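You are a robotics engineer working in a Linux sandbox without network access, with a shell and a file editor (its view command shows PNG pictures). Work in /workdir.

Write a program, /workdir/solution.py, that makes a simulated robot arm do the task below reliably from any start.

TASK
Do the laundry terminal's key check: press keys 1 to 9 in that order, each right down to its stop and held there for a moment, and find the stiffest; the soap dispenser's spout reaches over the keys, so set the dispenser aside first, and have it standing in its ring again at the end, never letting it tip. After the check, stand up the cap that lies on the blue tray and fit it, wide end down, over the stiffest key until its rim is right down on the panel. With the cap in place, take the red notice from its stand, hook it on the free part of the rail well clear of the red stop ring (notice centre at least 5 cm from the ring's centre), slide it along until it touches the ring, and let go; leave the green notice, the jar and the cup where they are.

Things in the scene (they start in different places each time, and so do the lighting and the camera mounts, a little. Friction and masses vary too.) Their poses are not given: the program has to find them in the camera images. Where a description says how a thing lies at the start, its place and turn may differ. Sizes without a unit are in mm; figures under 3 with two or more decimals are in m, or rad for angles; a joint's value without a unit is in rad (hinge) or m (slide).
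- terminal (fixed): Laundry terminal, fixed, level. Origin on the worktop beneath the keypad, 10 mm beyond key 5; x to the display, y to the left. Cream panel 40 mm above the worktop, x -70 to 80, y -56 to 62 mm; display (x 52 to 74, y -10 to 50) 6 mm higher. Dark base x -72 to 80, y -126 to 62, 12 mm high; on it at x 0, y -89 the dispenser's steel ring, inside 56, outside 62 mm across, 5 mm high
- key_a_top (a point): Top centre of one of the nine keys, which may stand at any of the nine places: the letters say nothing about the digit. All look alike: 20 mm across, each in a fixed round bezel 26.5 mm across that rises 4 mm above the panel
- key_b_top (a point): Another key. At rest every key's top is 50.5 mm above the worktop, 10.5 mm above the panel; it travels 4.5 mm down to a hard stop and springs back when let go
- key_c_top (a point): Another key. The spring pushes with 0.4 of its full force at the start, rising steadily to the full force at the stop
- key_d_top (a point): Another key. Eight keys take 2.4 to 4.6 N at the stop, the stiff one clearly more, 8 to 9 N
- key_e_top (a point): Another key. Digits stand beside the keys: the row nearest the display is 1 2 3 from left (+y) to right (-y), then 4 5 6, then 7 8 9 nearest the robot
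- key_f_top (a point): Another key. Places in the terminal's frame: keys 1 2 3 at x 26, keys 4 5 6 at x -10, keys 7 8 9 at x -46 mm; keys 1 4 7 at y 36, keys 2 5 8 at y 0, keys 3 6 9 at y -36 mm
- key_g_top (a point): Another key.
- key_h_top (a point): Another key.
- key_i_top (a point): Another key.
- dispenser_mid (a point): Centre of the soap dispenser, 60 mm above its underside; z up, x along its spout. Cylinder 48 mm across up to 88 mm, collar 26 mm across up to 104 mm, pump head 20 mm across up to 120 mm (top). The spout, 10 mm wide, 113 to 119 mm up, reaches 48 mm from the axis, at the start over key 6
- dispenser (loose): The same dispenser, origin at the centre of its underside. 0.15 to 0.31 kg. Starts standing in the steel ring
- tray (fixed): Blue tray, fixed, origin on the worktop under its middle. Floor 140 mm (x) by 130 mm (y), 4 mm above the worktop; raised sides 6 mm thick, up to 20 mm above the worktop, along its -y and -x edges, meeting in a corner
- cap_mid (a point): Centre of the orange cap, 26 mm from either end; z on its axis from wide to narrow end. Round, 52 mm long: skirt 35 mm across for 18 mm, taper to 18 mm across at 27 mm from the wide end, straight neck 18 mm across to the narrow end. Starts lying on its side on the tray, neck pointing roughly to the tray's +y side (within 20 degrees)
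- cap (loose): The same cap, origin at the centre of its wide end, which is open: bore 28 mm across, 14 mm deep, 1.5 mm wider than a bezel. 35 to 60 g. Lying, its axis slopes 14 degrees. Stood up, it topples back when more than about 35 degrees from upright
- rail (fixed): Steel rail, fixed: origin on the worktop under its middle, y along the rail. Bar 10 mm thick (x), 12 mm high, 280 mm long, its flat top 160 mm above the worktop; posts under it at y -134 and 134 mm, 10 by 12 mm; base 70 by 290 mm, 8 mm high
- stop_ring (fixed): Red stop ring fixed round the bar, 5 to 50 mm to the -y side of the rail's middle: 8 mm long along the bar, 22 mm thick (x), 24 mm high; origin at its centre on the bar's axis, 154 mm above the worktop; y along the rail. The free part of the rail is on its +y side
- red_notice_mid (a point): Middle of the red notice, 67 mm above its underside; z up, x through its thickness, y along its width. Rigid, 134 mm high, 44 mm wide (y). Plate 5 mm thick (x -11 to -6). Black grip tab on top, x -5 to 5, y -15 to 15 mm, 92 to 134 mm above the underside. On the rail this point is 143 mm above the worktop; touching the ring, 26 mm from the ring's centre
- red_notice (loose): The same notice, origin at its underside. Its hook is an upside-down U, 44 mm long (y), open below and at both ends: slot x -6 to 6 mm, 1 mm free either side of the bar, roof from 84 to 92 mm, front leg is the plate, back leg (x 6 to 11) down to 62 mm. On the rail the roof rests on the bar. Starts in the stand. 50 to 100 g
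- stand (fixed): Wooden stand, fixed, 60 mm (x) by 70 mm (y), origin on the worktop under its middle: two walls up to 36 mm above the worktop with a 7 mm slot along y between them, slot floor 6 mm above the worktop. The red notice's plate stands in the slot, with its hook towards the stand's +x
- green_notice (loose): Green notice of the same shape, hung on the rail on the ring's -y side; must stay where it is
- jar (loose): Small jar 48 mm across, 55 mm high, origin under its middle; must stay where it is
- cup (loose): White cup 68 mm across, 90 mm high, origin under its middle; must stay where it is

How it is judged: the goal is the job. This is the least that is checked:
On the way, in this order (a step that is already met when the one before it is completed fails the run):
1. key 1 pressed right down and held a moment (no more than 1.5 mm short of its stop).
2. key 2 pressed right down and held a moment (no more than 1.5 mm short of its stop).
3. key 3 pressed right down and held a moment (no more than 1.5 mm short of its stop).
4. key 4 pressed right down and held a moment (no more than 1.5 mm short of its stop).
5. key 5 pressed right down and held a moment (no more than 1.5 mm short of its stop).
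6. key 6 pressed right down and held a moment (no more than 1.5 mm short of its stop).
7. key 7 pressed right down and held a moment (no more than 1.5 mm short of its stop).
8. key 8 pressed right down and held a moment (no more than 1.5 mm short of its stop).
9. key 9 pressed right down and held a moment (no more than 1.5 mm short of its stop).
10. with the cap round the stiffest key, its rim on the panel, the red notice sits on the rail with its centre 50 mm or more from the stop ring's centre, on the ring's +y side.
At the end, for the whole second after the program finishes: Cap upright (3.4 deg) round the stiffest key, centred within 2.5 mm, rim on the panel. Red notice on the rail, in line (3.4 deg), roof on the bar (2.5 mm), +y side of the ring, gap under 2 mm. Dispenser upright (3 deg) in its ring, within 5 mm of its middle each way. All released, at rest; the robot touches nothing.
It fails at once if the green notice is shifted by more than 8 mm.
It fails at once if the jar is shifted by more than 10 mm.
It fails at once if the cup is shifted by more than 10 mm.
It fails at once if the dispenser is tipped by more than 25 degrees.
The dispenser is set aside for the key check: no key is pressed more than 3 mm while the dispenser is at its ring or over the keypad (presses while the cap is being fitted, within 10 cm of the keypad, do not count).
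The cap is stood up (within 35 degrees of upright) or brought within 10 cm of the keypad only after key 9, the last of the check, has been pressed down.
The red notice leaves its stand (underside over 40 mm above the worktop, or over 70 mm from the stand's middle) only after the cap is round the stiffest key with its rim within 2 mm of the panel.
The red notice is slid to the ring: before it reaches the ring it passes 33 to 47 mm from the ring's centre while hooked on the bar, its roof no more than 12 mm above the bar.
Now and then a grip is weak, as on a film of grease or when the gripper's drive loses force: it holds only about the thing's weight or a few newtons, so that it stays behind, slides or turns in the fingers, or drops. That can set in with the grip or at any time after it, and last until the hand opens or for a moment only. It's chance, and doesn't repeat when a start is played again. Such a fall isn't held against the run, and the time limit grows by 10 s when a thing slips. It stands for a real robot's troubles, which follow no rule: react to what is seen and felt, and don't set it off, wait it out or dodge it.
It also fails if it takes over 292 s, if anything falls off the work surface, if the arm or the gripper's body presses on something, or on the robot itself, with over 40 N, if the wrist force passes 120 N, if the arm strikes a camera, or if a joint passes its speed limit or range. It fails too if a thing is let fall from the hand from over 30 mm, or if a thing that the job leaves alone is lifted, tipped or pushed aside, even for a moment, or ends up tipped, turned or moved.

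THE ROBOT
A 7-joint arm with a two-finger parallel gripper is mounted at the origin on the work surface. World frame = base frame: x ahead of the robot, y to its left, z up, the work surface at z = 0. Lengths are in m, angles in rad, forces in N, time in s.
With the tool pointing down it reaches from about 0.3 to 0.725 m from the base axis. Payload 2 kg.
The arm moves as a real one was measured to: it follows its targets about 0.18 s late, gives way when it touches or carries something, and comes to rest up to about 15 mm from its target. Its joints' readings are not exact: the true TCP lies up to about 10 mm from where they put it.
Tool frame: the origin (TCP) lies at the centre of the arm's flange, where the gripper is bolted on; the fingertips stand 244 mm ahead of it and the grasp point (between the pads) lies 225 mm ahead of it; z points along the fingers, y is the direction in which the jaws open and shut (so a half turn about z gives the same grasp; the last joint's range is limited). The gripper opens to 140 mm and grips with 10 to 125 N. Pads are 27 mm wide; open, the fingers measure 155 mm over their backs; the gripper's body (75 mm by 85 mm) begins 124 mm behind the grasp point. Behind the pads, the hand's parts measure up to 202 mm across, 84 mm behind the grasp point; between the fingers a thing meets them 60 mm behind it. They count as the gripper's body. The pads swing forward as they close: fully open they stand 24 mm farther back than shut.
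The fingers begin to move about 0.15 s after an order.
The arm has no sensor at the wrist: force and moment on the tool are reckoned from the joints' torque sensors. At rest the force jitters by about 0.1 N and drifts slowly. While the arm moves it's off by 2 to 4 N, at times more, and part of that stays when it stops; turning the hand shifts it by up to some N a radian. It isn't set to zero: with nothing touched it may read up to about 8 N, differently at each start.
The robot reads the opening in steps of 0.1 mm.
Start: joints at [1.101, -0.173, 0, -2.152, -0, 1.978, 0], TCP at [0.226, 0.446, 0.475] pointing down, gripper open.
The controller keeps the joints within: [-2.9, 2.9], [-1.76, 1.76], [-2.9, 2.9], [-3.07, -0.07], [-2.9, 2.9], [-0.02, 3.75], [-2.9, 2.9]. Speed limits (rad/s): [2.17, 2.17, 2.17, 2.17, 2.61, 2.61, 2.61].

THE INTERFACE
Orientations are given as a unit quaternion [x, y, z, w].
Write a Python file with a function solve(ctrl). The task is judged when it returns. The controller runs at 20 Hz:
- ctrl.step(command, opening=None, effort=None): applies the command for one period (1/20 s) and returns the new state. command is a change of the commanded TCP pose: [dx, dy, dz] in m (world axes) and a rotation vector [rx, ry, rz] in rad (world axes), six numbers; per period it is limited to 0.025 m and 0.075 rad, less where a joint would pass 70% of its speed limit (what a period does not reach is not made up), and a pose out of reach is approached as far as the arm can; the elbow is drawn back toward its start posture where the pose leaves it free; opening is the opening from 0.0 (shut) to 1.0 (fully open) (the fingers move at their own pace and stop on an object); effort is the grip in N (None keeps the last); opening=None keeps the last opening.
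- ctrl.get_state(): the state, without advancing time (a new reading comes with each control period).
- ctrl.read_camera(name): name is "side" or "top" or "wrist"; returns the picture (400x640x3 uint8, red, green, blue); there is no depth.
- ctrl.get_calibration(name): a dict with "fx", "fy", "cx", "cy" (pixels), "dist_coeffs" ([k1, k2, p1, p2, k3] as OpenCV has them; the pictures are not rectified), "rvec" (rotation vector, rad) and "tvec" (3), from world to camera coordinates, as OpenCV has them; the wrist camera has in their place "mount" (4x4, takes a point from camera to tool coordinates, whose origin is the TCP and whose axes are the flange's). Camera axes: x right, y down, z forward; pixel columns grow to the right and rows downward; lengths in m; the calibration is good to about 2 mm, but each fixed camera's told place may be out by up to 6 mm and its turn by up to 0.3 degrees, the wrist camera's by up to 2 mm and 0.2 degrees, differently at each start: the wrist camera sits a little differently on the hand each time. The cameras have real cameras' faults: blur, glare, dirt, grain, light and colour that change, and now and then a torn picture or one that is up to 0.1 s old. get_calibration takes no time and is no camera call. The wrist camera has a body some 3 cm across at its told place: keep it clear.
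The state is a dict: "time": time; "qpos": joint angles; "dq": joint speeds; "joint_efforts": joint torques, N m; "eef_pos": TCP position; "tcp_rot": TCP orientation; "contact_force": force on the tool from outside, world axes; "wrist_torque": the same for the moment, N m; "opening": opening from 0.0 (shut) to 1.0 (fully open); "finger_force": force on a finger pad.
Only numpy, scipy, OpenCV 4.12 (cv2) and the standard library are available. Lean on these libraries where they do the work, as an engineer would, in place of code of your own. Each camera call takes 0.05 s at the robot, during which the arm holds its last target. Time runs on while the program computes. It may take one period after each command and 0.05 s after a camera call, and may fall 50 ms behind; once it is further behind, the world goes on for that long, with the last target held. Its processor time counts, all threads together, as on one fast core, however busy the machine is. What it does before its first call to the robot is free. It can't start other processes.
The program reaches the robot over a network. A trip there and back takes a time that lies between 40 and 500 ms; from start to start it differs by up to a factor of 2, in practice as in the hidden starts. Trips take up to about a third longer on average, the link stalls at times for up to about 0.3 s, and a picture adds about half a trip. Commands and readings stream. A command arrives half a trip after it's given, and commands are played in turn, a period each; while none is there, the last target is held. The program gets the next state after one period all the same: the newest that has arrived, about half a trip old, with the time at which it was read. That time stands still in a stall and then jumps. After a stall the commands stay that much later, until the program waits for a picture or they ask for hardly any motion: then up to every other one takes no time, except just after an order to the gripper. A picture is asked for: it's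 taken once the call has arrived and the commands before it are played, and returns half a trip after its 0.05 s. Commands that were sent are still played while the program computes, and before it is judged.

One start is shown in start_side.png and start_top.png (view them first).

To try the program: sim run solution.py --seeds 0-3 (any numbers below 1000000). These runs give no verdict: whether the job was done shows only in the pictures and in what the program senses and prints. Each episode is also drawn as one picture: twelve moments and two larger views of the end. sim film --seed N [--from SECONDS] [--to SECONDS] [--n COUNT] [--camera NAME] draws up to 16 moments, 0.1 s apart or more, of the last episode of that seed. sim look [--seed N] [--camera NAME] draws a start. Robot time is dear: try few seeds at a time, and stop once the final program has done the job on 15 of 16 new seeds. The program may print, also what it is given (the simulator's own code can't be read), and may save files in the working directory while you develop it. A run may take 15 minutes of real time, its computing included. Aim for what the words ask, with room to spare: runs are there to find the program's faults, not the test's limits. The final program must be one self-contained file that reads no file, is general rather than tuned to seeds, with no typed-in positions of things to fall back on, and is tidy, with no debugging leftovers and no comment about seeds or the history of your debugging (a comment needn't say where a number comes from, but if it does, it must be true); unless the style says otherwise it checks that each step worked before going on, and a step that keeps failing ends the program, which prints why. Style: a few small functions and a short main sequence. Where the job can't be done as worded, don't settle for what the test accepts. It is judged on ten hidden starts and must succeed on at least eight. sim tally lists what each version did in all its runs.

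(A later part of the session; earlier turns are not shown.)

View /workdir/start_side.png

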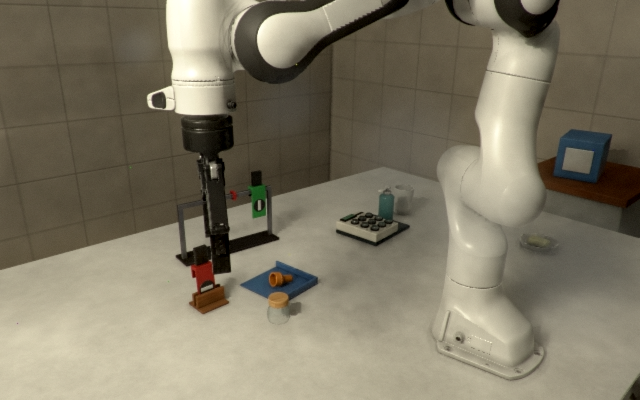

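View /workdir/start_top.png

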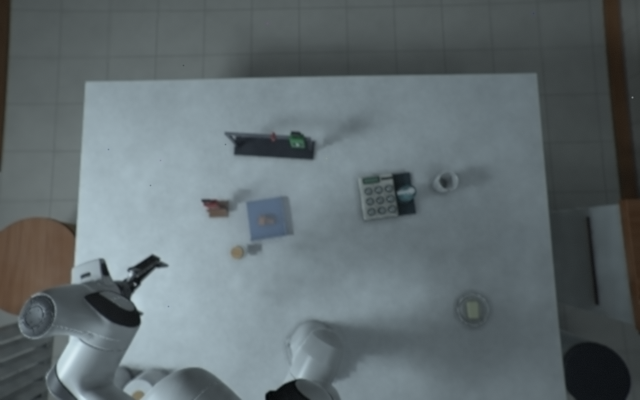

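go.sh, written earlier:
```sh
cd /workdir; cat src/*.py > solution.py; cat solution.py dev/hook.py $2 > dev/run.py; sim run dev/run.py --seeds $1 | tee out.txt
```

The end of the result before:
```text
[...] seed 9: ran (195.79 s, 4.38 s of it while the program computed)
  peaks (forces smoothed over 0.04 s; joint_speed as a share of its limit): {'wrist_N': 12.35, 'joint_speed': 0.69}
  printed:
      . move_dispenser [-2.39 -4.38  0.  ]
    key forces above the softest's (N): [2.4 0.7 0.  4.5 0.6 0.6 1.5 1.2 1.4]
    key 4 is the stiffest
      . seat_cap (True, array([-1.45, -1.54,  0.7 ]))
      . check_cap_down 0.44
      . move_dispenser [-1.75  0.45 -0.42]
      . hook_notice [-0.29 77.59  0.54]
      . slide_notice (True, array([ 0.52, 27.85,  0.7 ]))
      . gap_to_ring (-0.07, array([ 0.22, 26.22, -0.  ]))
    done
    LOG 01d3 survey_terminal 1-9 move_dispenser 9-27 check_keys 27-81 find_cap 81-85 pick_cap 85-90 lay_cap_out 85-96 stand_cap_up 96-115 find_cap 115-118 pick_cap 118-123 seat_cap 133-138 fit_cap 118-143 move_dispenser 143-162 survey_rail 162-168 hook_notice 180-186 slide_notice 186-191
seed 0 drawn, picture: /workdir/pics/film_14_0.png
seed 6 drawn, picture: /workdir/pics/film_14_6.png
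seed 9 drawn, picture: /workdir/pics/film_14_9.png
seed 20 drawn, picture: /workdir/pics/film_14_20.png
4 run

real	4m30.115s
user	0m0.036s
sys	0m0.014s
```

```bash
cd /workdir; python3 dev/sp.py c88f ad3d 3a44 01d3; cp m.png m3.png; cat > dev/k2.py <<'E'
from lib import *
o=[]
for f in sys.argv[1:]:
    L=pickle.load(open('data/%s.pkl'%f,'rb'));A=[];B=[];r=[]
    for m in L['marks']:
        if m[0]!='press_key':continue
        K=[k for k in L['ticks'] if m[1]<k[0]['time']<=m[2] and k[4][2]<0];z=np.array([k[2][2,3] for k in K]);z=(z[-1]-z)*1e3;i=z>-6
        A.append((z[i],np.array([k[0]['contact_force'][2] for k in K])[i]));B.append((z[i],np.array([-k[4][2] for k in K])[i]));r.append([np.interp(np.linspace(-2.4,-1,8),np.maximum.accumulate(z[i]),x[-1][1]).mean() for x in (A,B)]+[K[0][3][2]*1e3,K[-1][2][2,3]*1e3,.05*(z>-.5).sum()])
    r=np.array(r).T;r[:4]-=r[:4].min(1,keepdims=True);print(f,'\n',r.round(1));o+=[plot(A),plot(B)]
grid(o)
E
python3 dev/k2.py c88f ad3d 3a44 01d3
```

View /workdir/pics/film_14_20.png

View /workdir/m3.png

View /workdir/m.png

```text
c88f 
 [[1.  0.5 0.3 0.4 0.  1.2 0.  5.6 0.4]
 [1.5 0.3 0.2 0.8 0.  1.2 1.3 4.2 2. ]
 [0.  0.7 0.6 1.2 0.8 0.7 1.3 0.9 0.9]
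 [0.4 0.4 0.5 0.1 0.1 0.3 0.  0.1 0. ]
 [2.  1.9 1.8 2.1 1.8 2.  2.  1.5 1.9]]
ad3d 
 [[1.8 1.2 0.5 5.1 2.2 0.  1.8 3.1 1.1]
 [2.1 0.7 0.8 5.  0.  0.2 2.2 1.5 0.1]
 [0.7 0.4 0.  0.5 0.  0.  0.5 0.4 0.2]
 [0.4 0.4 0.4 0.3 0.2 0.2 0.  0.1 0. ]
 [1.6 1.8 1.8 1.2 2.  2.  1.6 1.7 2. ]]
3a44 
 [[0.  3.4 1.5 4.  1.6 2.  3.2 2.7 6.2]
 [0.  1.5 2.  2.  0.8 0.4 2.1 0.6 4.6]
 [0.  0.1 0.1 0.8 0.3 0.2 0.8 0.4 0.3]
 [0.4 0.5 0.5 0.2 0.3 0.3 0.  0.  0.2]
 [2.  1.6 1.7 1.6 1.8 1.9 1.6 1.9 1.3]]
01d3 
 [[2.3 0.8 0.  4.2 0.7 0.  1.1 0.6 1.7]
 [2.4 0.6 0.  4.8 0.4 1.1 1.8 1.9 1.2]
 [1.7 0.1 0.  0.5 0.1 0.  0.6 0.2 0.1]
 [0.5 0.4 0.5 0.3 0.3 0.4 0.  0.1 0.3]
 [1.6 1.9 1.8 1.2 1.9 1.8 1.7 1.7 1.8]]
```

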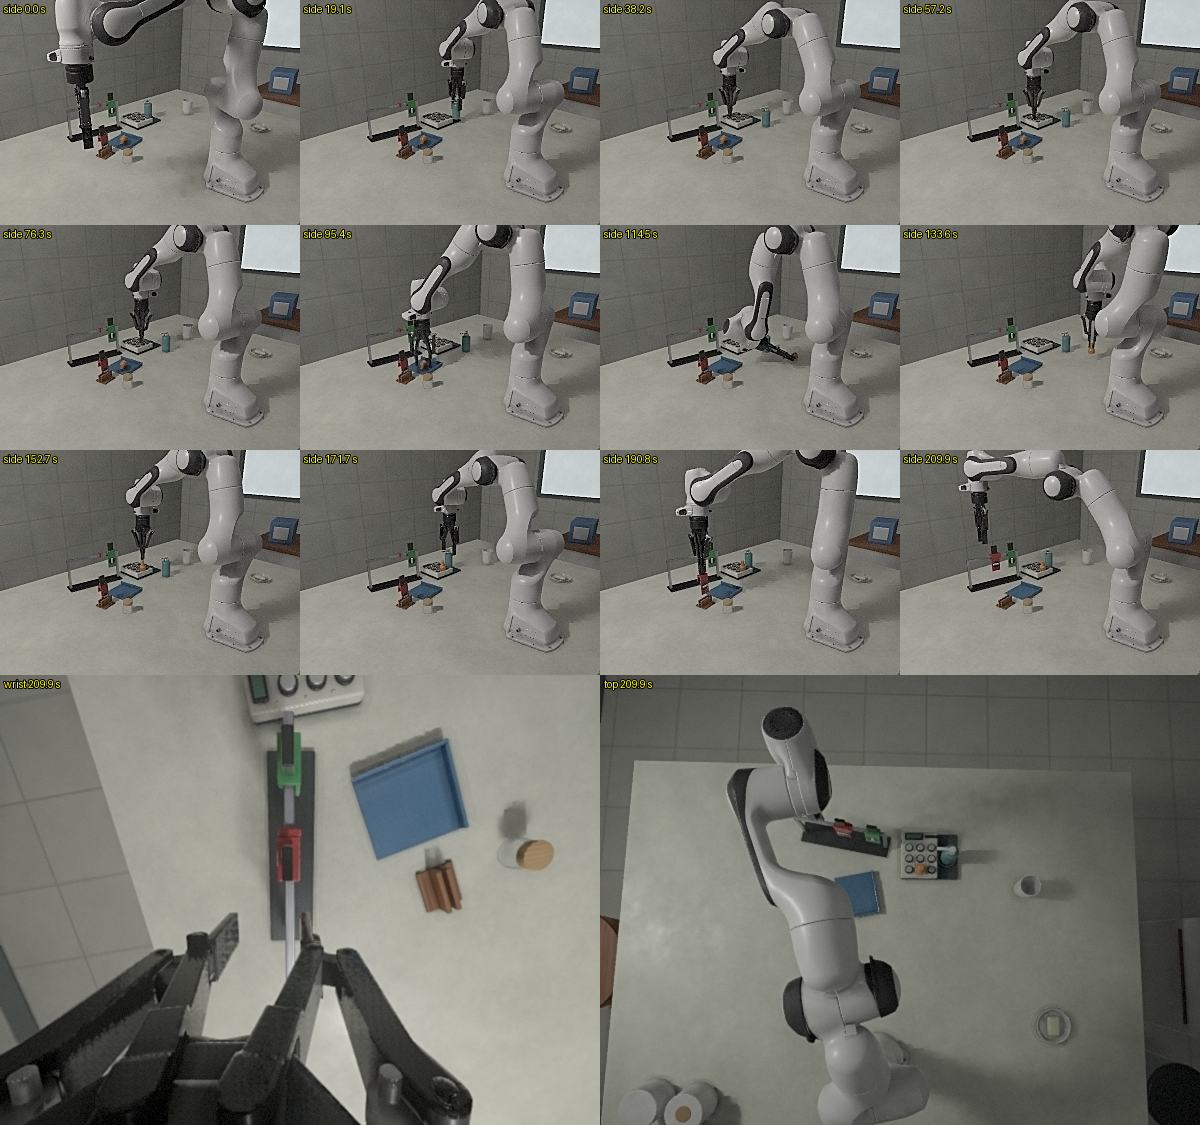

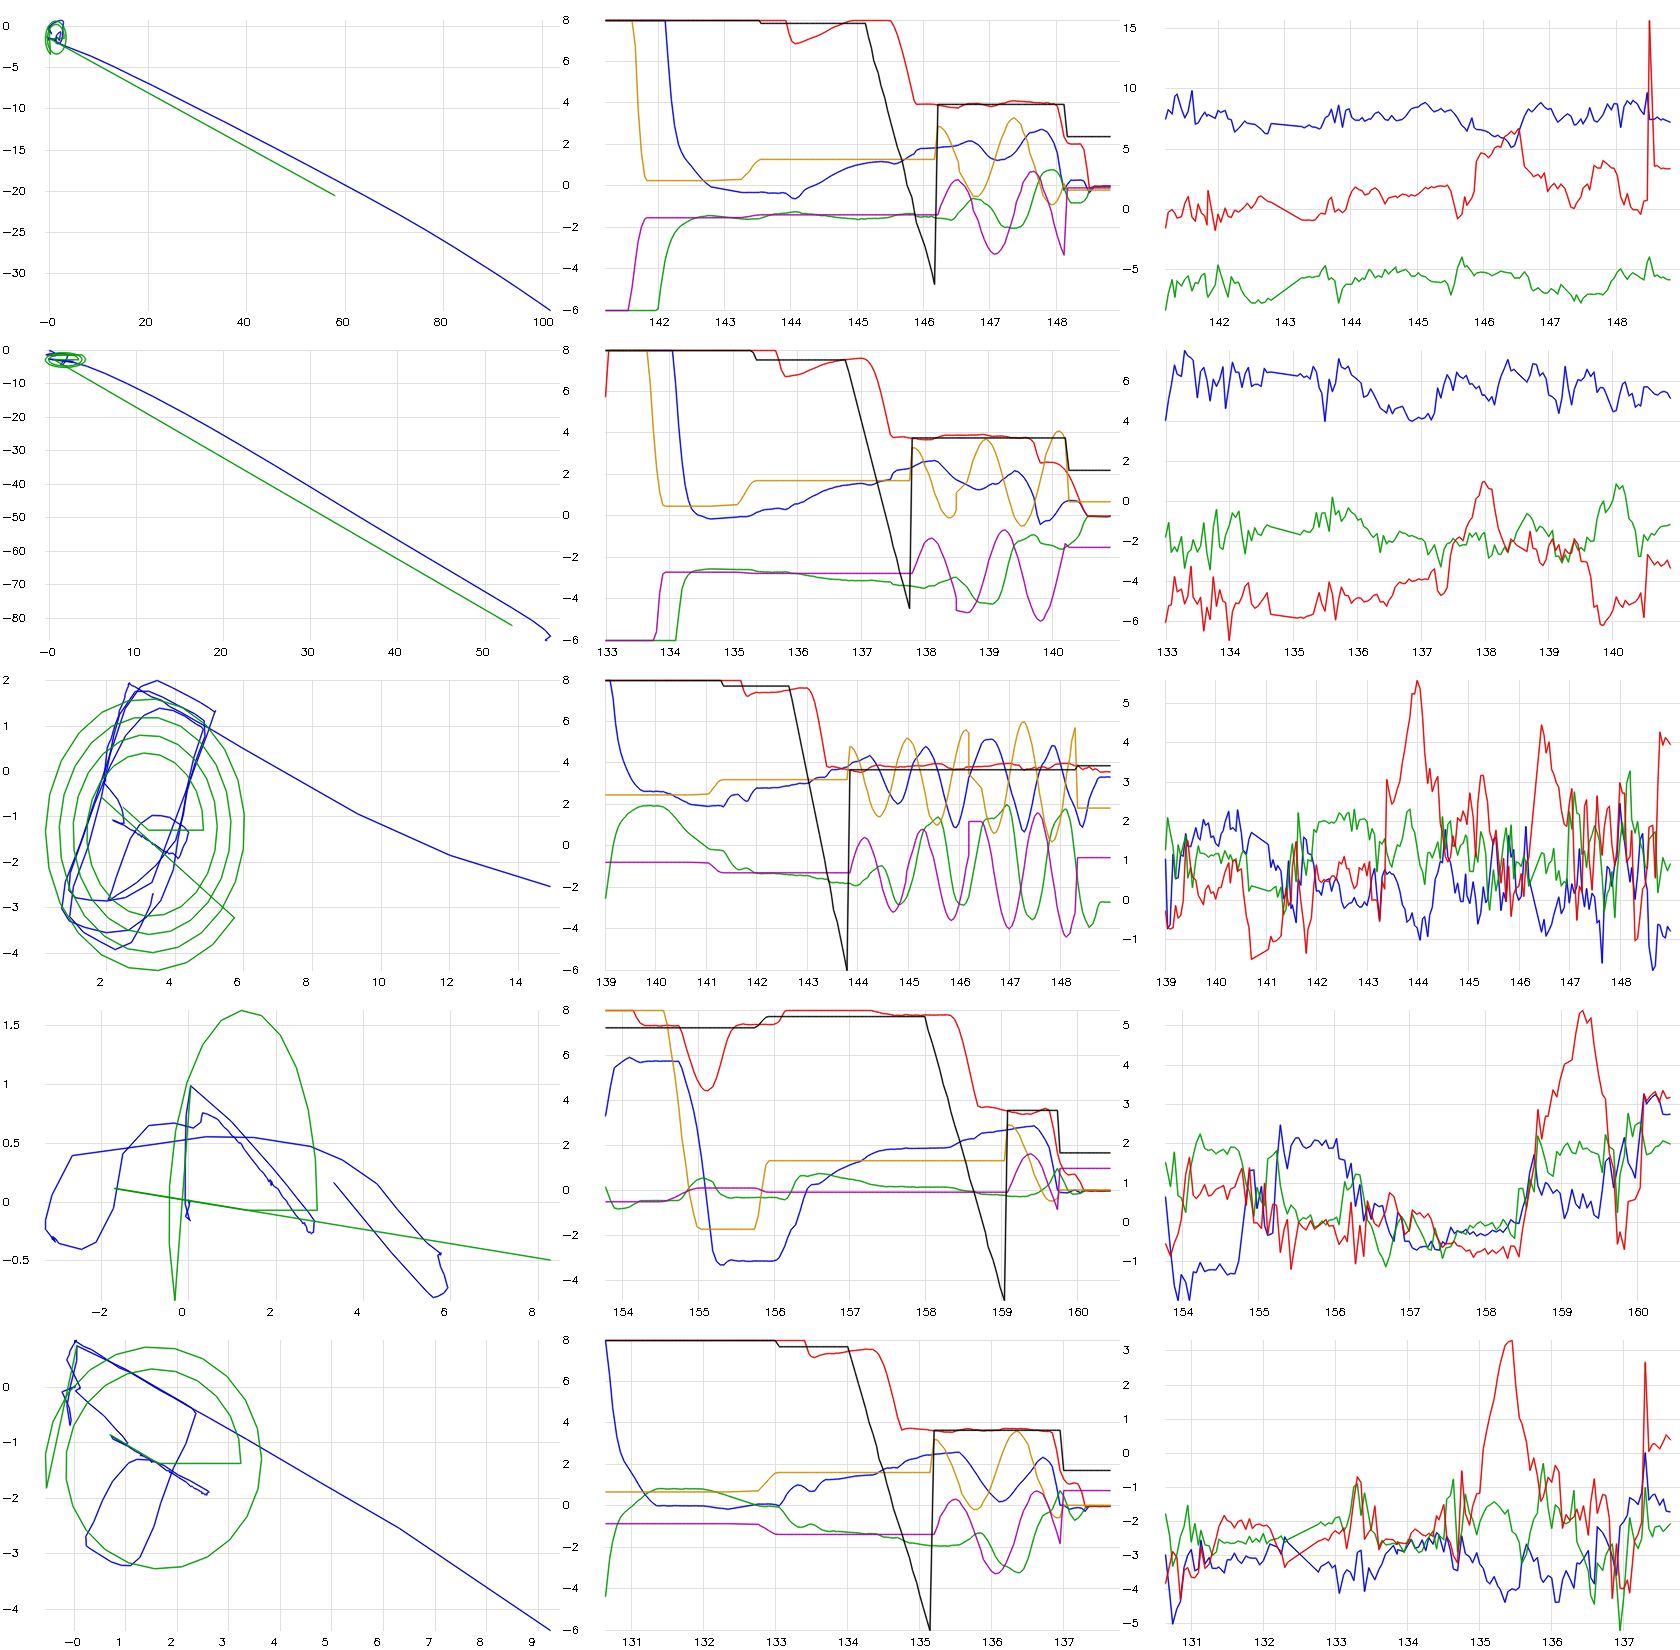

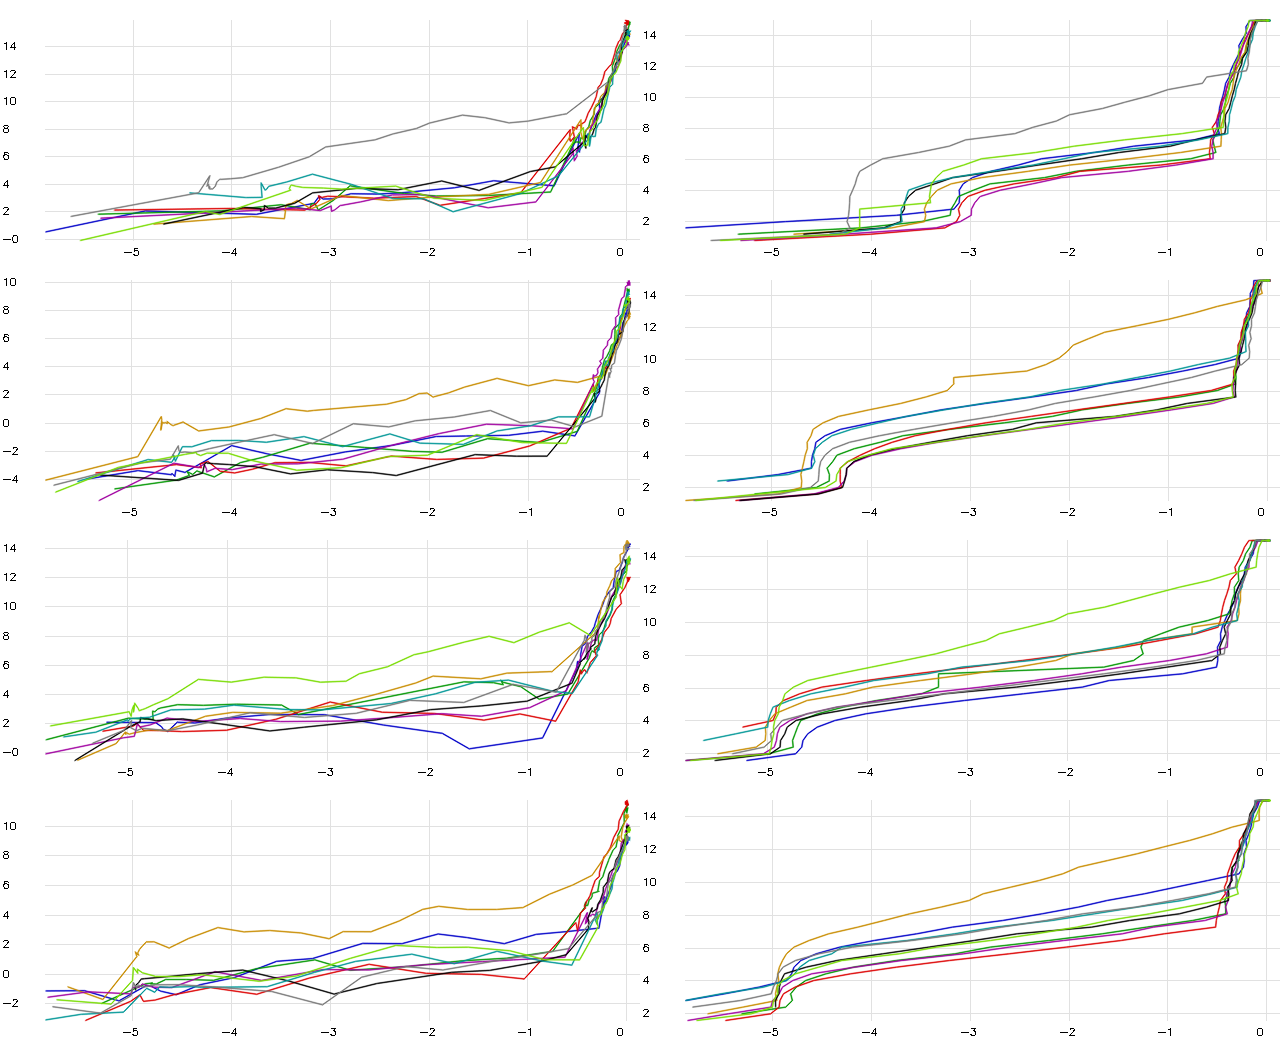

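```bash
cd /workdir; cat > dev/dips.py <<'E'
from lib import *
o=[]
for f in sys.argv[1:]:
    K=pickle.load(open('data/%s.pkl'%f,'rb'))['ticks'];t=[k[0]['time'] for k in K];F=np.array([k[0]['contact_force'] for k in K]);Q=np.array([k[0]['qpos'] for k in K]);print(f,Q.min(0).round(2),Q.max(0).round(2))
    o.append(plot([(t,[min(k[0]['opening']*140,80) for k in K]),(t,[k[0]['finger_force'] for k in K]),(t,np.linalg.norm(F-np.median(F,0),axis=1)*2)],f,1600,200))
grid(o,1)
E
python3 dev/dips.py c88f ad3d 3a44 01d3
PYTHONPATH=dev python3 - <<'E'
from ed import sub
sub('src/h_keys.py',"PRESS_FORCE = 15","PRESS_FORCE = 17","PRESS_FORCE, 38), np.full(20","PRESS_FORCE, 42), np.full(18")
sub('src/i_cap.py',"grip.in_hand = np.linalg.inv(arm.pose) @ (cap","grip.in_hand = OUTLINE_BIAS @ np.linalg.inv(arm.pose) @ (cap","def sight_terminal","OUTLINE_BIAS = shift(np.array([1.6, 1, 0]) * MM)    # from where a held cap is seen to where it is\n\n\ndef sight_terminal",
"    top = site.key_stops[key] - (KEY_TOP","    pad_give = .6 * MM\n    top = site.key_stops[key] + pad_give - (KEY_TOP")
E
cat > dev/fault.py <<'E'
# fault injection: the fingers let go for a moment at chosen points
_F=dict(plan=None,n=0)
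def _arm_fault(name,which,delay,dur,gap):
    f=globals()[name];c=[0]
    def g(*a,**k):
        c[0]+=1
        if c[0] in which:_F.update(plan=(delay,dur,gap),n=0)
        return f(*a,**k)
    g.__name__=name;globals()[name]=g
class _C:
    def __init__(s,c):s.c=c
    def __getattr__(s,n):return getattr(s.c,n)
    def step(s,cmd,**k):
        if _F['plan'] and _A and (_A[0].holding or _F['n']):
            _F['n']+=1;d,du,gap=_F['plan']
            if _F['n']==d:k=dict(opening=(_A[0].width+gap)/.14);print('FAULT',_A[0].state['time'],place(_A[0].pose))
            if _F['n']==d+du:k=dict(opening=0);_F['plan']=None
        return s.c.step(cmd,**k)
def check_keys(arm,site):
    yaw=keypad_yaw(site);arm.tick(opening=0,effort=40)
    travel(arm, site, pointing_down(on_terminal(site, (-10, 0), .11), yaw) @ shift(.055 * X))
    site.terminal = locate(arm, "terminal", TERMINAL, [site.terminal], .01, WITH_HEIGHT, least=.55)
    site.key_stops=[press_key(arm,site,2,yaw)[1]]*9;return 2
_s2=_solve
def _solve(c):_s2(_C(c))
E
(cat dev/fault.py; echo "_arm_fault('move_dispenser',[1,3],62,5,.006);_arm_fault('lay_cap_out',[1],55,5,.008)") > dev/f1.py
bash dev/go.sh 7,8 dev/f1.py
```

View /workdir/m.png

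```text
c88f [-0.68 -0.43 -0.6  -2.74 -1.06  1.62 -2.03] [ 1.1   0.66  0.52 -0.99  0.13  2.64  2.61]
ad3d [-0.77 -0.56 -0.63 -2.64 -0.25  1.54 -2.58] [ 1.1   0.69  0.44 -1.51  0.68  2.62  1.34]
3a44 [-0.95 -0.38 -0.55 -2.71 -0.15  1.67 -2.59] [ 1.1   0.77  0.59 -1.11  1.06  2.6   1.88]
01d3 [-1.17 -0.53 -0.67 -2.67 -0.23  1.71 -2.58] [ 1.1   0.61  0.59 -1.24  1.05  2.59  1.86]
seed 7: ran (202.85 s, 4.88 s of it while the program computed)
  peaks (forces smoothed over 0.04 s; joint_speed as a share of its limit): {'wrist_N': 15.15, 'joint_speed': 0.66}
  printed:
    FAULT 21.1667 [ 0.56 -0.35  0.1 ]
      . move_dispenser [12.76 -6.45  0.  ]
    key 3 is the stiffest
    FAULT 48.5417 [ 0.53 -0.08  0.13]
    cap_key: the cap slipped out of the fingers
    cap_key: the cap slipped out of the fingers
      . seat_cap (True, array([ 0.47, -0.07,  0.44]))
      . check_cap_down 0.79
      . move_dispenser [-0.47 -2.82 -1.38]
      . hook_notice [ 0.01 77.5   0.76]
      . slide_notice (True, array([-0.1 , 27.84,  1.1 ]))
      . gap_to_ring (-0.12, array([-0.25, 25.92,  0.  ]))
    done
    LOG 915b survey_terminal 1-10 move_dispenser 10-28 find_cap 37-41 pick_cap 41-47 lay_cap_out 41-49 find_cap 51-61 pick_cap 61-68 lay_cap_out 61-72 stand_cap_up 72-84 find_cap 86-89 pick_cap 89-94 lay_cap_out 89-98 stand_cap_up 98-118 find_cap 118-123 pick_cap 123-127 seat_cap 137-142 fit_cap 123-146 move_dispenser 146-165 survey_rail 165-171 hook_notice 184-190 slide_notice 190-197
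seed 8: ran (149.42 s, 4.2 s of it while the program computed)
  peaks (forces smoothed over 0.04 s; joint_speed as a share of its limit): {'wrist_N': 15.31, 'joint_speed': 0.51}
  printed:
    FAULT 18.5 [ 0.54 -0.21  0.1 ]
      . move_dispenser [ 3.95 -1.65  0.  ]
    key 3 is the stiffest
    FAULT 50.0167 [0.42 0.03 0.13]
    cap_key: the cap slipped out of the fingers
      . seat_cap (True, array([ 0.65, -0.06,  0.37]))
      . check_cap_down 0.69
      . move_dispenser [ 0.05 -1.97 -1.1 ]
    hang_notice: the red notice has slipped in the fingers
      . hook_notice [ 0.03 76.21  1.02]
      . slide_notice (True, array([ 0.42, 26.55,  1.23]))
      . gap_to_ring (-0.44, array([ 0.59, 25.36,  0.  ]))
    done
    LOG e4dd survey_terminal 1-8 move_dispenser 8-26 find_cap 36-40 pick_cap 40-48 lay_cap_out 40-51 find_cap 53-63 pick_cap 63-67 seat_cap 77-81 fit_cap 63-87 move_dispenser 87-105 survey_rail 105-110 hook_notice 133-139 slide_notice 139-145
seed 7 drawn, picture: /workdir/pics/film_16_7.png
seed 8 drawn, picture: /workdir/pics/film_16_8.png
2 run
```

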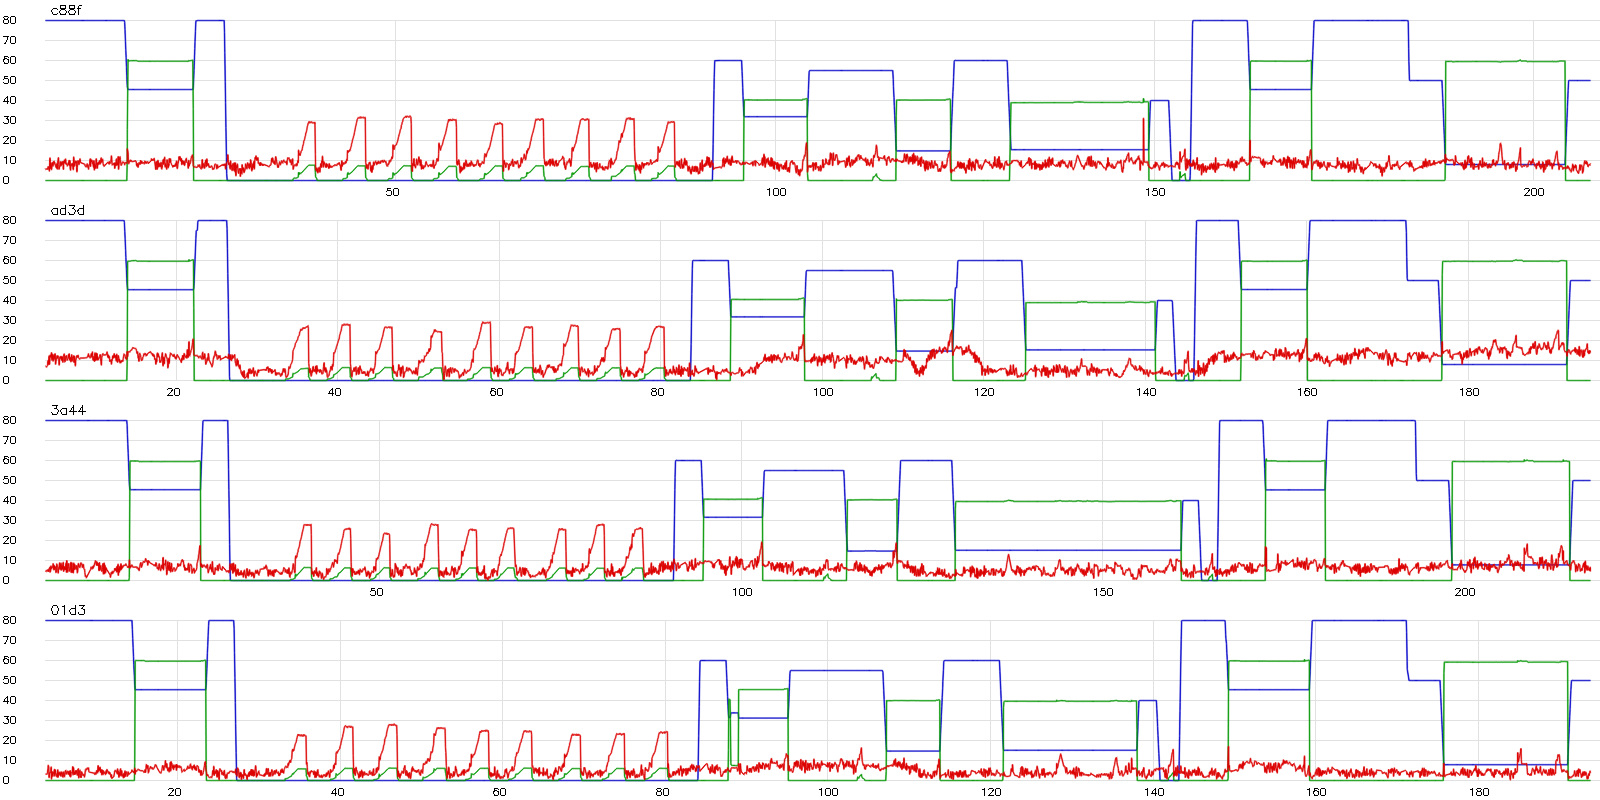

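```bash
cd /workdir; python3 dev/show.py 915b 60 90; cp m.png a.png; cp m2.png a2.png; python3 dev/show.py e4dd 110 135; python3 -c "
import cv2,numpy as np
r=lambda f:cv2.imread(f)
cv2.imwrite('m.png',np.vstack([r('a.png'),r('m.png')]));cv2.imwrite('m2.png',np.vstack([r('a2.png')[420:],r('m2.png')[420:]]))"
```

View /workdir/m.png

View /workdir/m2.png

```text
11 t 61.1 ['CAP'] [ 435.1 -137.7   20.7] yaw -113.9 0.72 | hand [ 426.1 -138.6  125.2] yaw -7.0 | rel [  9.1  -2.7 104.5]
12 t 66.7 ['CAP'] [ 436.9 -133.2   20.7] yaw -113.9 0.91 | hand [ 430.4 -150.7   30. ] yaw 66.7 | rel [18.6 -0.9  9.3]
14 t 76.1 ['CAP'] [ 411.  -179.6   20.4] yaw -111.3 0.64 | hand [ 412.7 -157.    74.4] yaw 65.7 | rel [34.9  7.8 46.3]
15 t 81.4 ['CAP'] [ 411.4 -178.6   19.3] yaw -111.3 0.69 | hand [ 421.1 -157.    27.9] yaw 68.4 | rel [-5.2 -1.1 24.6]
16 t 83.7 ['CAP'] [ 412.5 -178.3   19.3] yaw -111.3 0.67 | hand [ 421.1 -155.3   28.2] yaw 68.4 | rel [-5.4  0.4 25.6]
17 t 89.3 ['CAP'] [ 408.8 -178.4   20.7] yaw -112.0 0.64 | hand [ 397.2 -190.7  101.1] yaw 66.0 | rel [15.1  4.9 80.6]
[-0.4254 -0.235  -0.495  -2.594  -0.857   1.6735 -1.6126] [ 0.4003  0.5235  0.2469 -2.103   0.0047  2.6053 -0.1077]
23 t 110.4 ['STOP_RING'] [635.3 204.8   4.1] yaw 2.6 1.00 | hand [621.5 292.8 263.7] yaw 96.0 | rel [-87.9   4.3 260. ]
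24 t 113.0 ['STAND_WITH_NOTICE'] [464.5 405.7   4.1] yaw -12.8 0.50 | hand [466.  422.  198.3] yaw 77.8 | rel [-15.6   1.3 194.4]
25 t 115.1 ['NOTICE'] [471.6 401.9  10.1] yaw -13.4 0.59 | hand [472.1 403.4 188. ] yaw 76.9 | rel [ -1.   -0.6 178. ]
26 t 119.9 ['NOTICE'] [471.2 403.   10.1] yaw -13.4 0.66 | hand [469.7 402.  129.5] yaw 77.0 | rel [  1.6   1.4 119.4]
29 t 125.8 ['NOTICE'] [471.6 401.5  10.1] yaw -13.1 0.56 | hand [471.7 402.8 187.6] yaw 76.6 | rel [ -0.8   0.  177.6]
30 t 128.6 ['NOTICE'] [470.6 402.2  10.1] yaw -13.1 0.58 | hand [469.9 402.3 128.2] yaw 77.1 | rel [  0.4   1.  118.1]
[ 0.3337  0.1919 -0.0543 -1.8907 -0.0652  1.7554 -1.204 ] [ 0.6921  0.4547  0.1426 -1.3274  0.016   2.1828 -0.5994]
```

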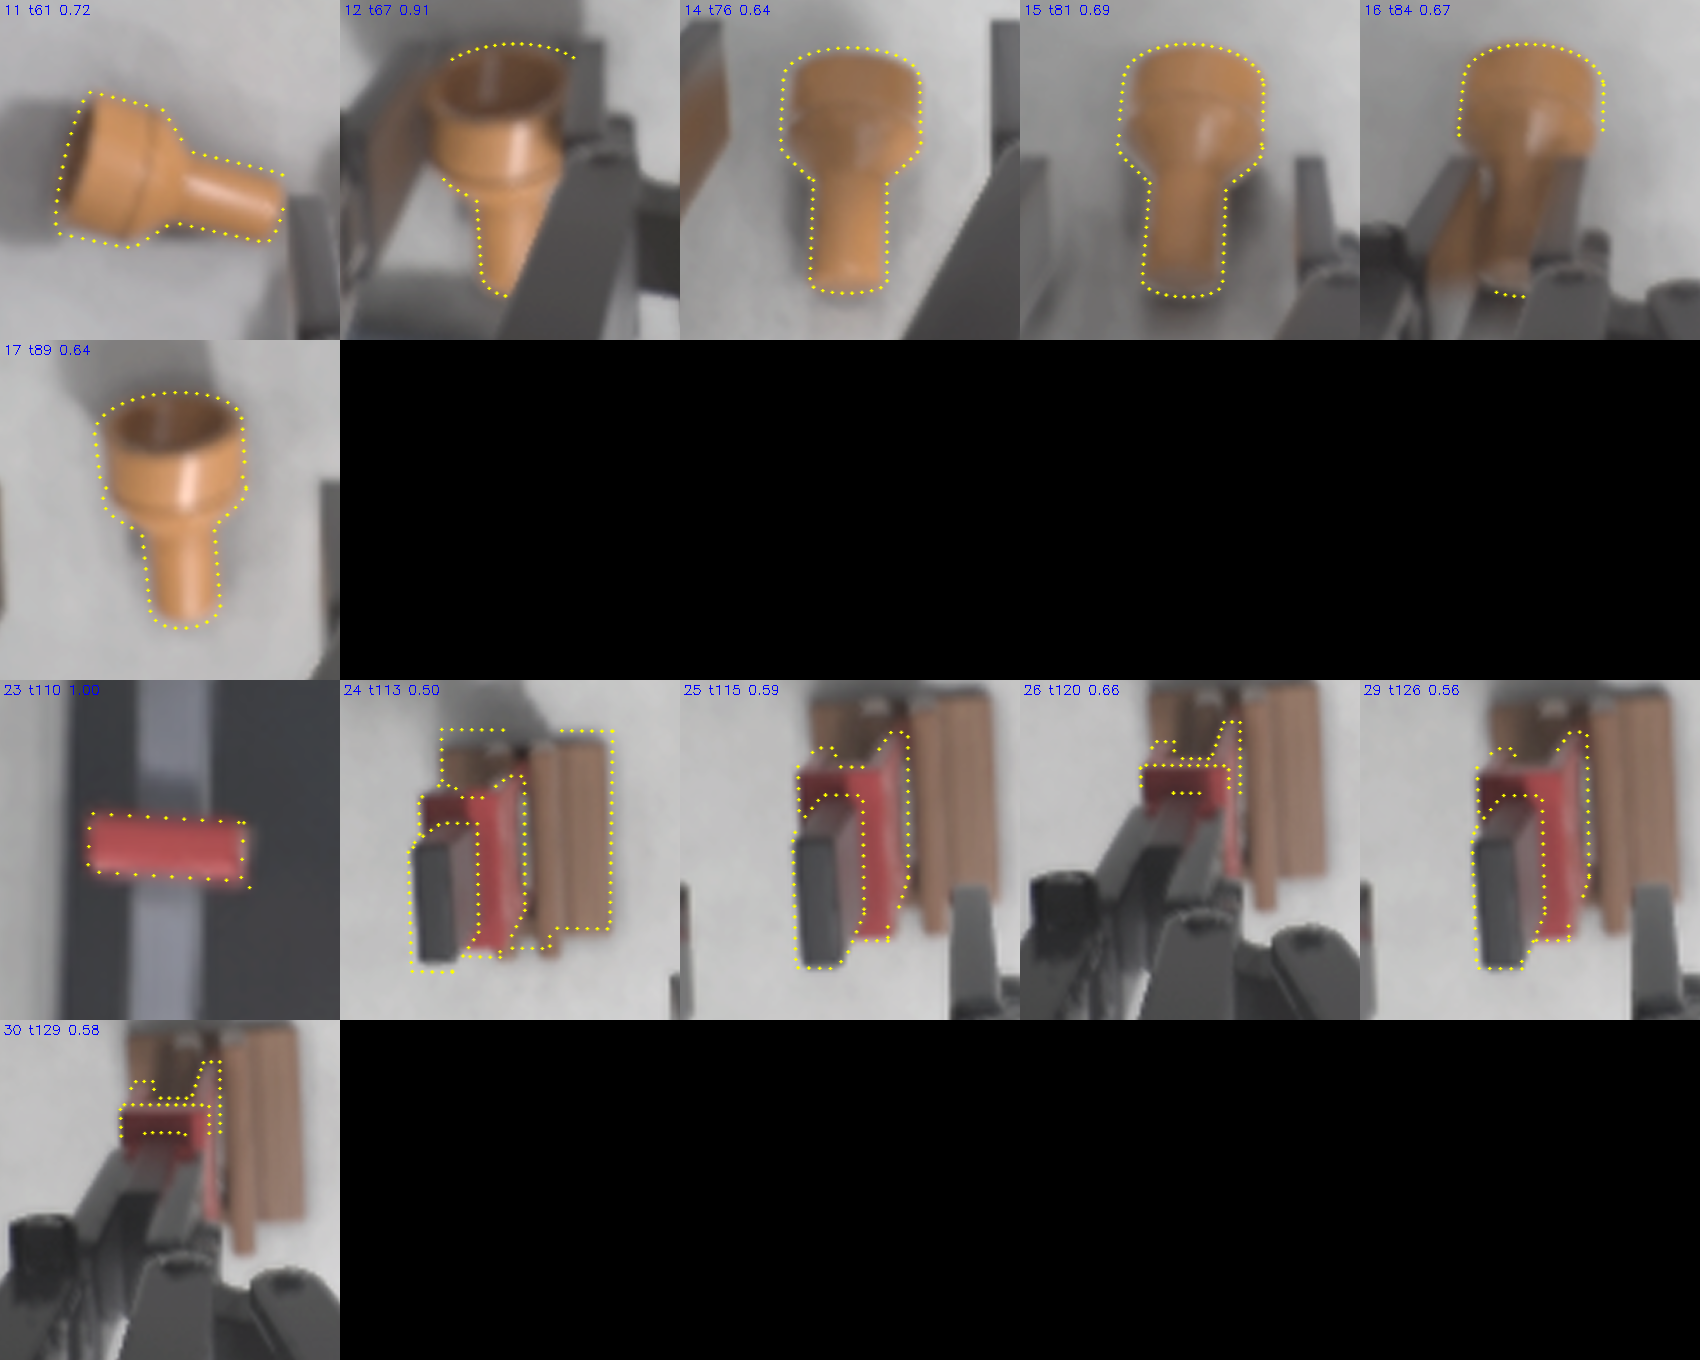

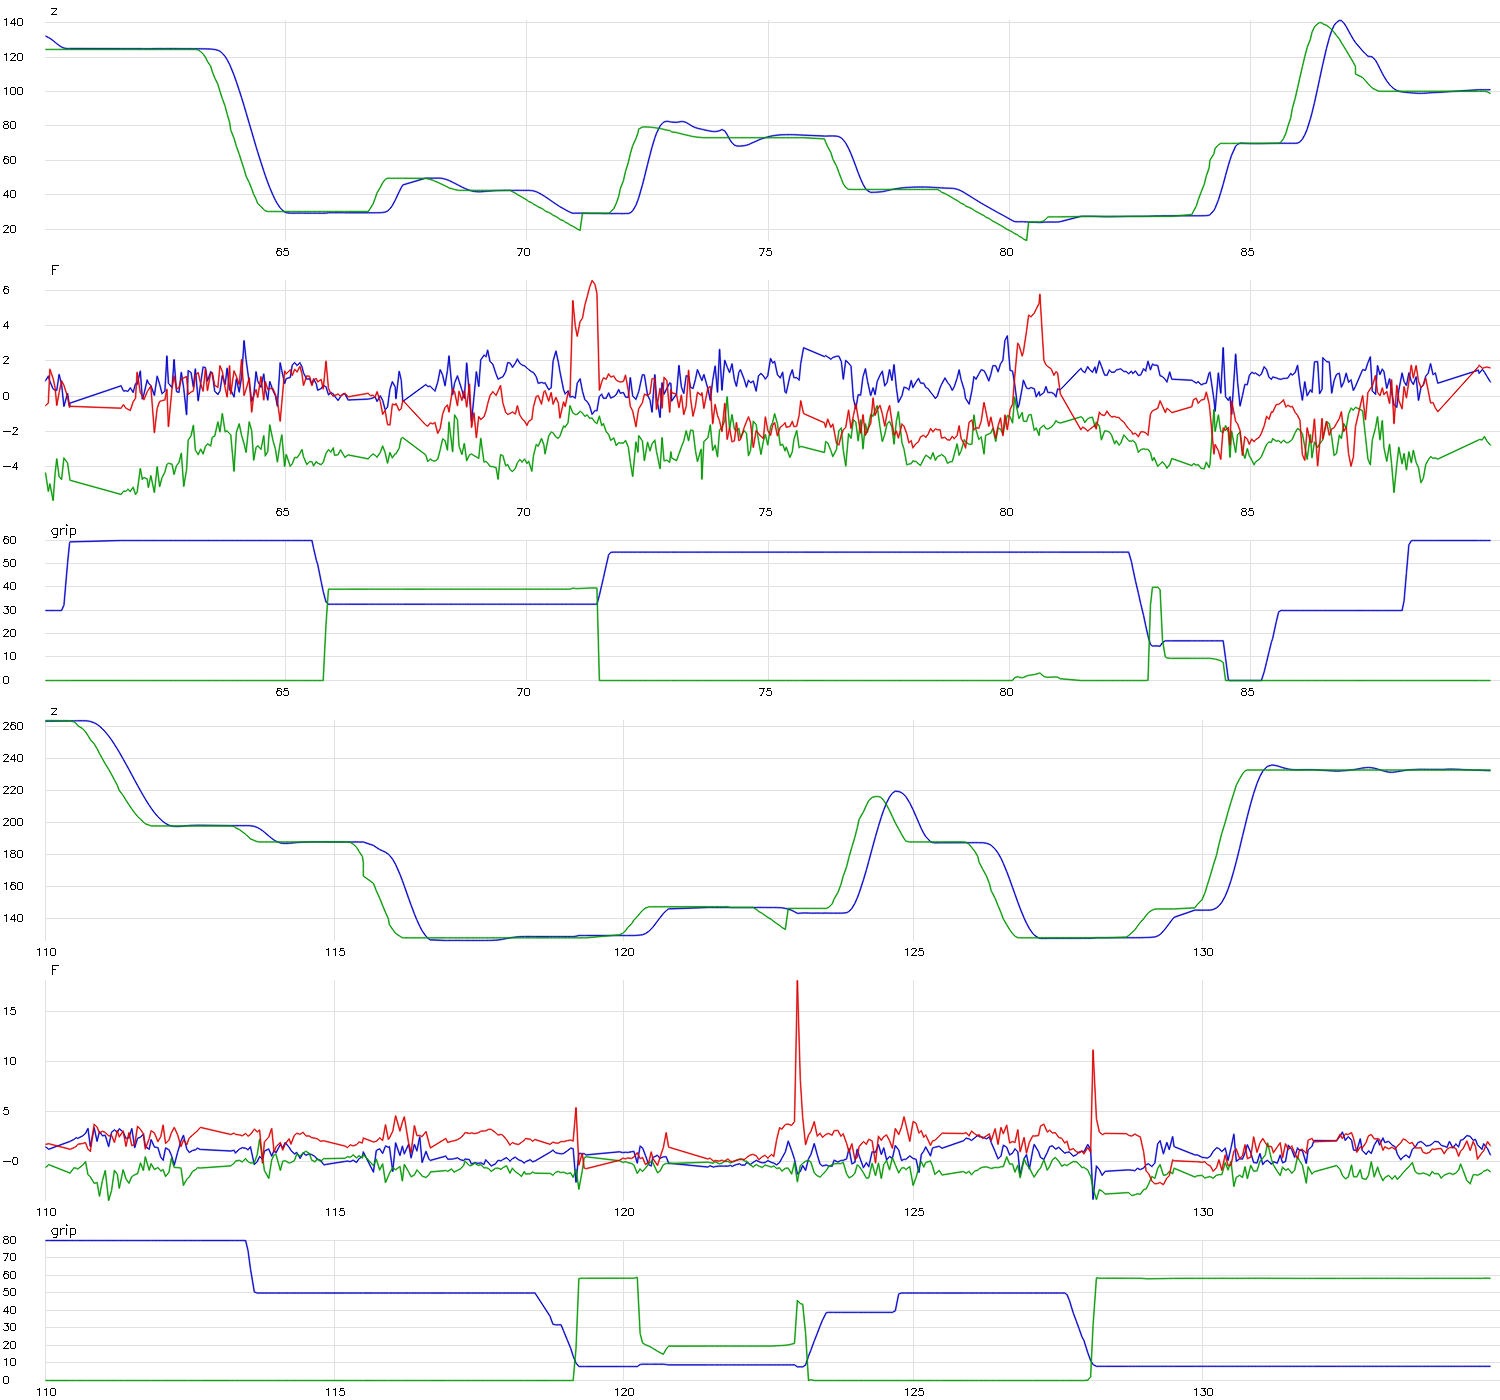

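```bash
cd /workdir; cat > dev/d1.py <<'E'
from lib import *
for f in sys.argv[1:]:
    L=pickle.load(open('data/%s.pkl'%f,'rb'));B={}
    for x in L['fits']:
        k=(x[0],str(x[2]))
        if k not in B or x[5][1]>B[k][5][1]:B[k]=x
    T=[x for x in B.values() if x[2]==['TERMINAL']];R=np.linalg.inv(T[0][5][0]@DISPENSER_IN_RING);D=[x for x in B.values() if x[2]==['DISPENSER']]
    m=[m for m in L['marks'] if m[0]=='move_dispenser'];H=[]
    for mm,i in((m[0],5),(m[-1],-3)): H.append([k for k in L['ticks'] if mm[1]<k[0]['time']<mm[2] and k[0]['finger_force']>30][i][2])
    e=lambda p:(place(R@p)*1e3).round(1)
    print(f,'hover0',e(D[0][5][0])[:2],'grip0',e(D[1][5][0])[:2],'end',e(D[-1][5][0])[:2],'hand0',e(H[0]),'hand1',e(H[1]),'ring2',e(T[1][5][0]@DISPENSER_IN_RING))
    S={}
    for x in B.values():S.setdefault(str(x[2]),[]).append(round(float(x[5][1]),2))
    print('    ',{k[2:-2]:min(v) for k,v in S.items()})
E
python3 dev/d1.py c88f ad3d 3a44 01d3 915b e4dd 0238
```

```text
c88f hover0 [ 0.3 -0.6] grip0 [ 1.9 -1.5] end [-1.8 -0.1] hand0 [ 0.4 -1.2 70.1] hand1 [-3.   0.1 69.8] ring2 [ 2.   1.9 -2.6]
     {'TERMINAL': 0.88, 'DISPENSER': 0.66, 'CAP': 0.71, 'CAP_FROM_ABOVE': 0.9, 'RAIL_BASE': 0.92, 'STOP_RING': 1.0, 'STAND_WITH_NOTICE': 0.76, 'NOTICE': 0.69}
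ad3d hover0 [2.5 3.7] grip0 [4.3 3.1] end [-1.8  0. ] hand0 [ 3.4  3.1 70. ] hand1 [-3.2 -0.2 68.2] ring2 [ 0.9  0.1 -1. ]
     {'TERMINAL': 0.85, 'DISPENSER': 0.57, 'CAP': 0.62, 'CAP_FROM_ABOVE': 0.8, 'RAIL_BASE': 0.9, 'STOP_RING': 1.0, 'STAND_WITH_NOTICE': 0.53, 'NOTICE': 0.56}
3a44 hover0 [0.6 0.5] grip0 [2.7 0.1] end [-1.4 -0.3] hand0 [ 0.8  0.1 70. ] hand1 [-2.4 -1.2 70.4] ring2 [ 1.8 -0.1 -0.8]
     {'TERMINAL': 0.84, 'DISPENSER': 0.56, 'CAP': 0.66, 'CAP_FROM_ABOVE': 0.8, 'RAIL_BASE': 0.81, 'STOP_RING': 0.96, 'STAND_WITH_NOTICE': 0.59, 'NOTICE': 0.6}
01d3 hover0 [ 0.6 -0.2] grip0 [ 2.8 -1.4] end [0.6 1.7] hand0 [ 0.4 -1.1 70.3] hand1 [-0.9  0.3 71.2] ring2 [ 2.4 -1.8  1.5]
     {'TERMINAL': 0.82, 'DISPENSER': 0.58, 'CAP': 0.6, 'CAP_FROM_ABOVE': 0.75, 'RAIL_BASE': 0.92, 'STOP_RING': 1.0, 'STAND_WITH_NOTICE': 0.52, 'NOTICE': 0.55}
915b hover0 [2.8 1.4] grip0 [4.  0.4] end [-2.9  0.1] hand0 [ 2.7  1.4 70.8] hand1 [-3.8  0.6 70.6] ring2 [ 0.6  0.5 -0.7]
     {'TERMINAL': 0.9, 'DISPENSER': 0.63, 'CAP': 0.58, 'CAP_FROM_ABOVE': 0.8, 'RAIL_BASE': 0.89, 'STOP_RING': 0.96, 'STAND_WITH_NOTICE': 0.68, 'NOTICE': 0.57}
e4dd hover0 [0.4 1.1] grip0 [ 2.1 -0.6] end [-2.   0.2] hand0 [ 0.5  0.6 70. ] hand1 [-2.9  0.5 70.1] ring2 [ 1.1 -0.1 -0.1]
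     {'TERMINAL': 0.89, 'DISPENSER': 0.65, 'CAP': 0.7, 'CAP_FROM_ABOVE': 0.79, 'RAIL_BASE': 0.9, 'STOP_RING': 1.0, 'STAND_WITH_NOTICE': 0.5, 'NOTICE': 0.56}
0238 hover0 [ 2.5 -0.2] grip0 [ 4.9 -0.7] end [-1.9 -0.5] hand0 [ 3.  -0.  70.9] hand1 [-3.7 -0.7 70.4] ring2 [ 2.2  1.1 -1.2]
     {'TERMINAL': 0.9, 'DISPENSER': 0.6, 'CAP': 0.61, 'CAP_FROM_ABOVE': 0.75}
```

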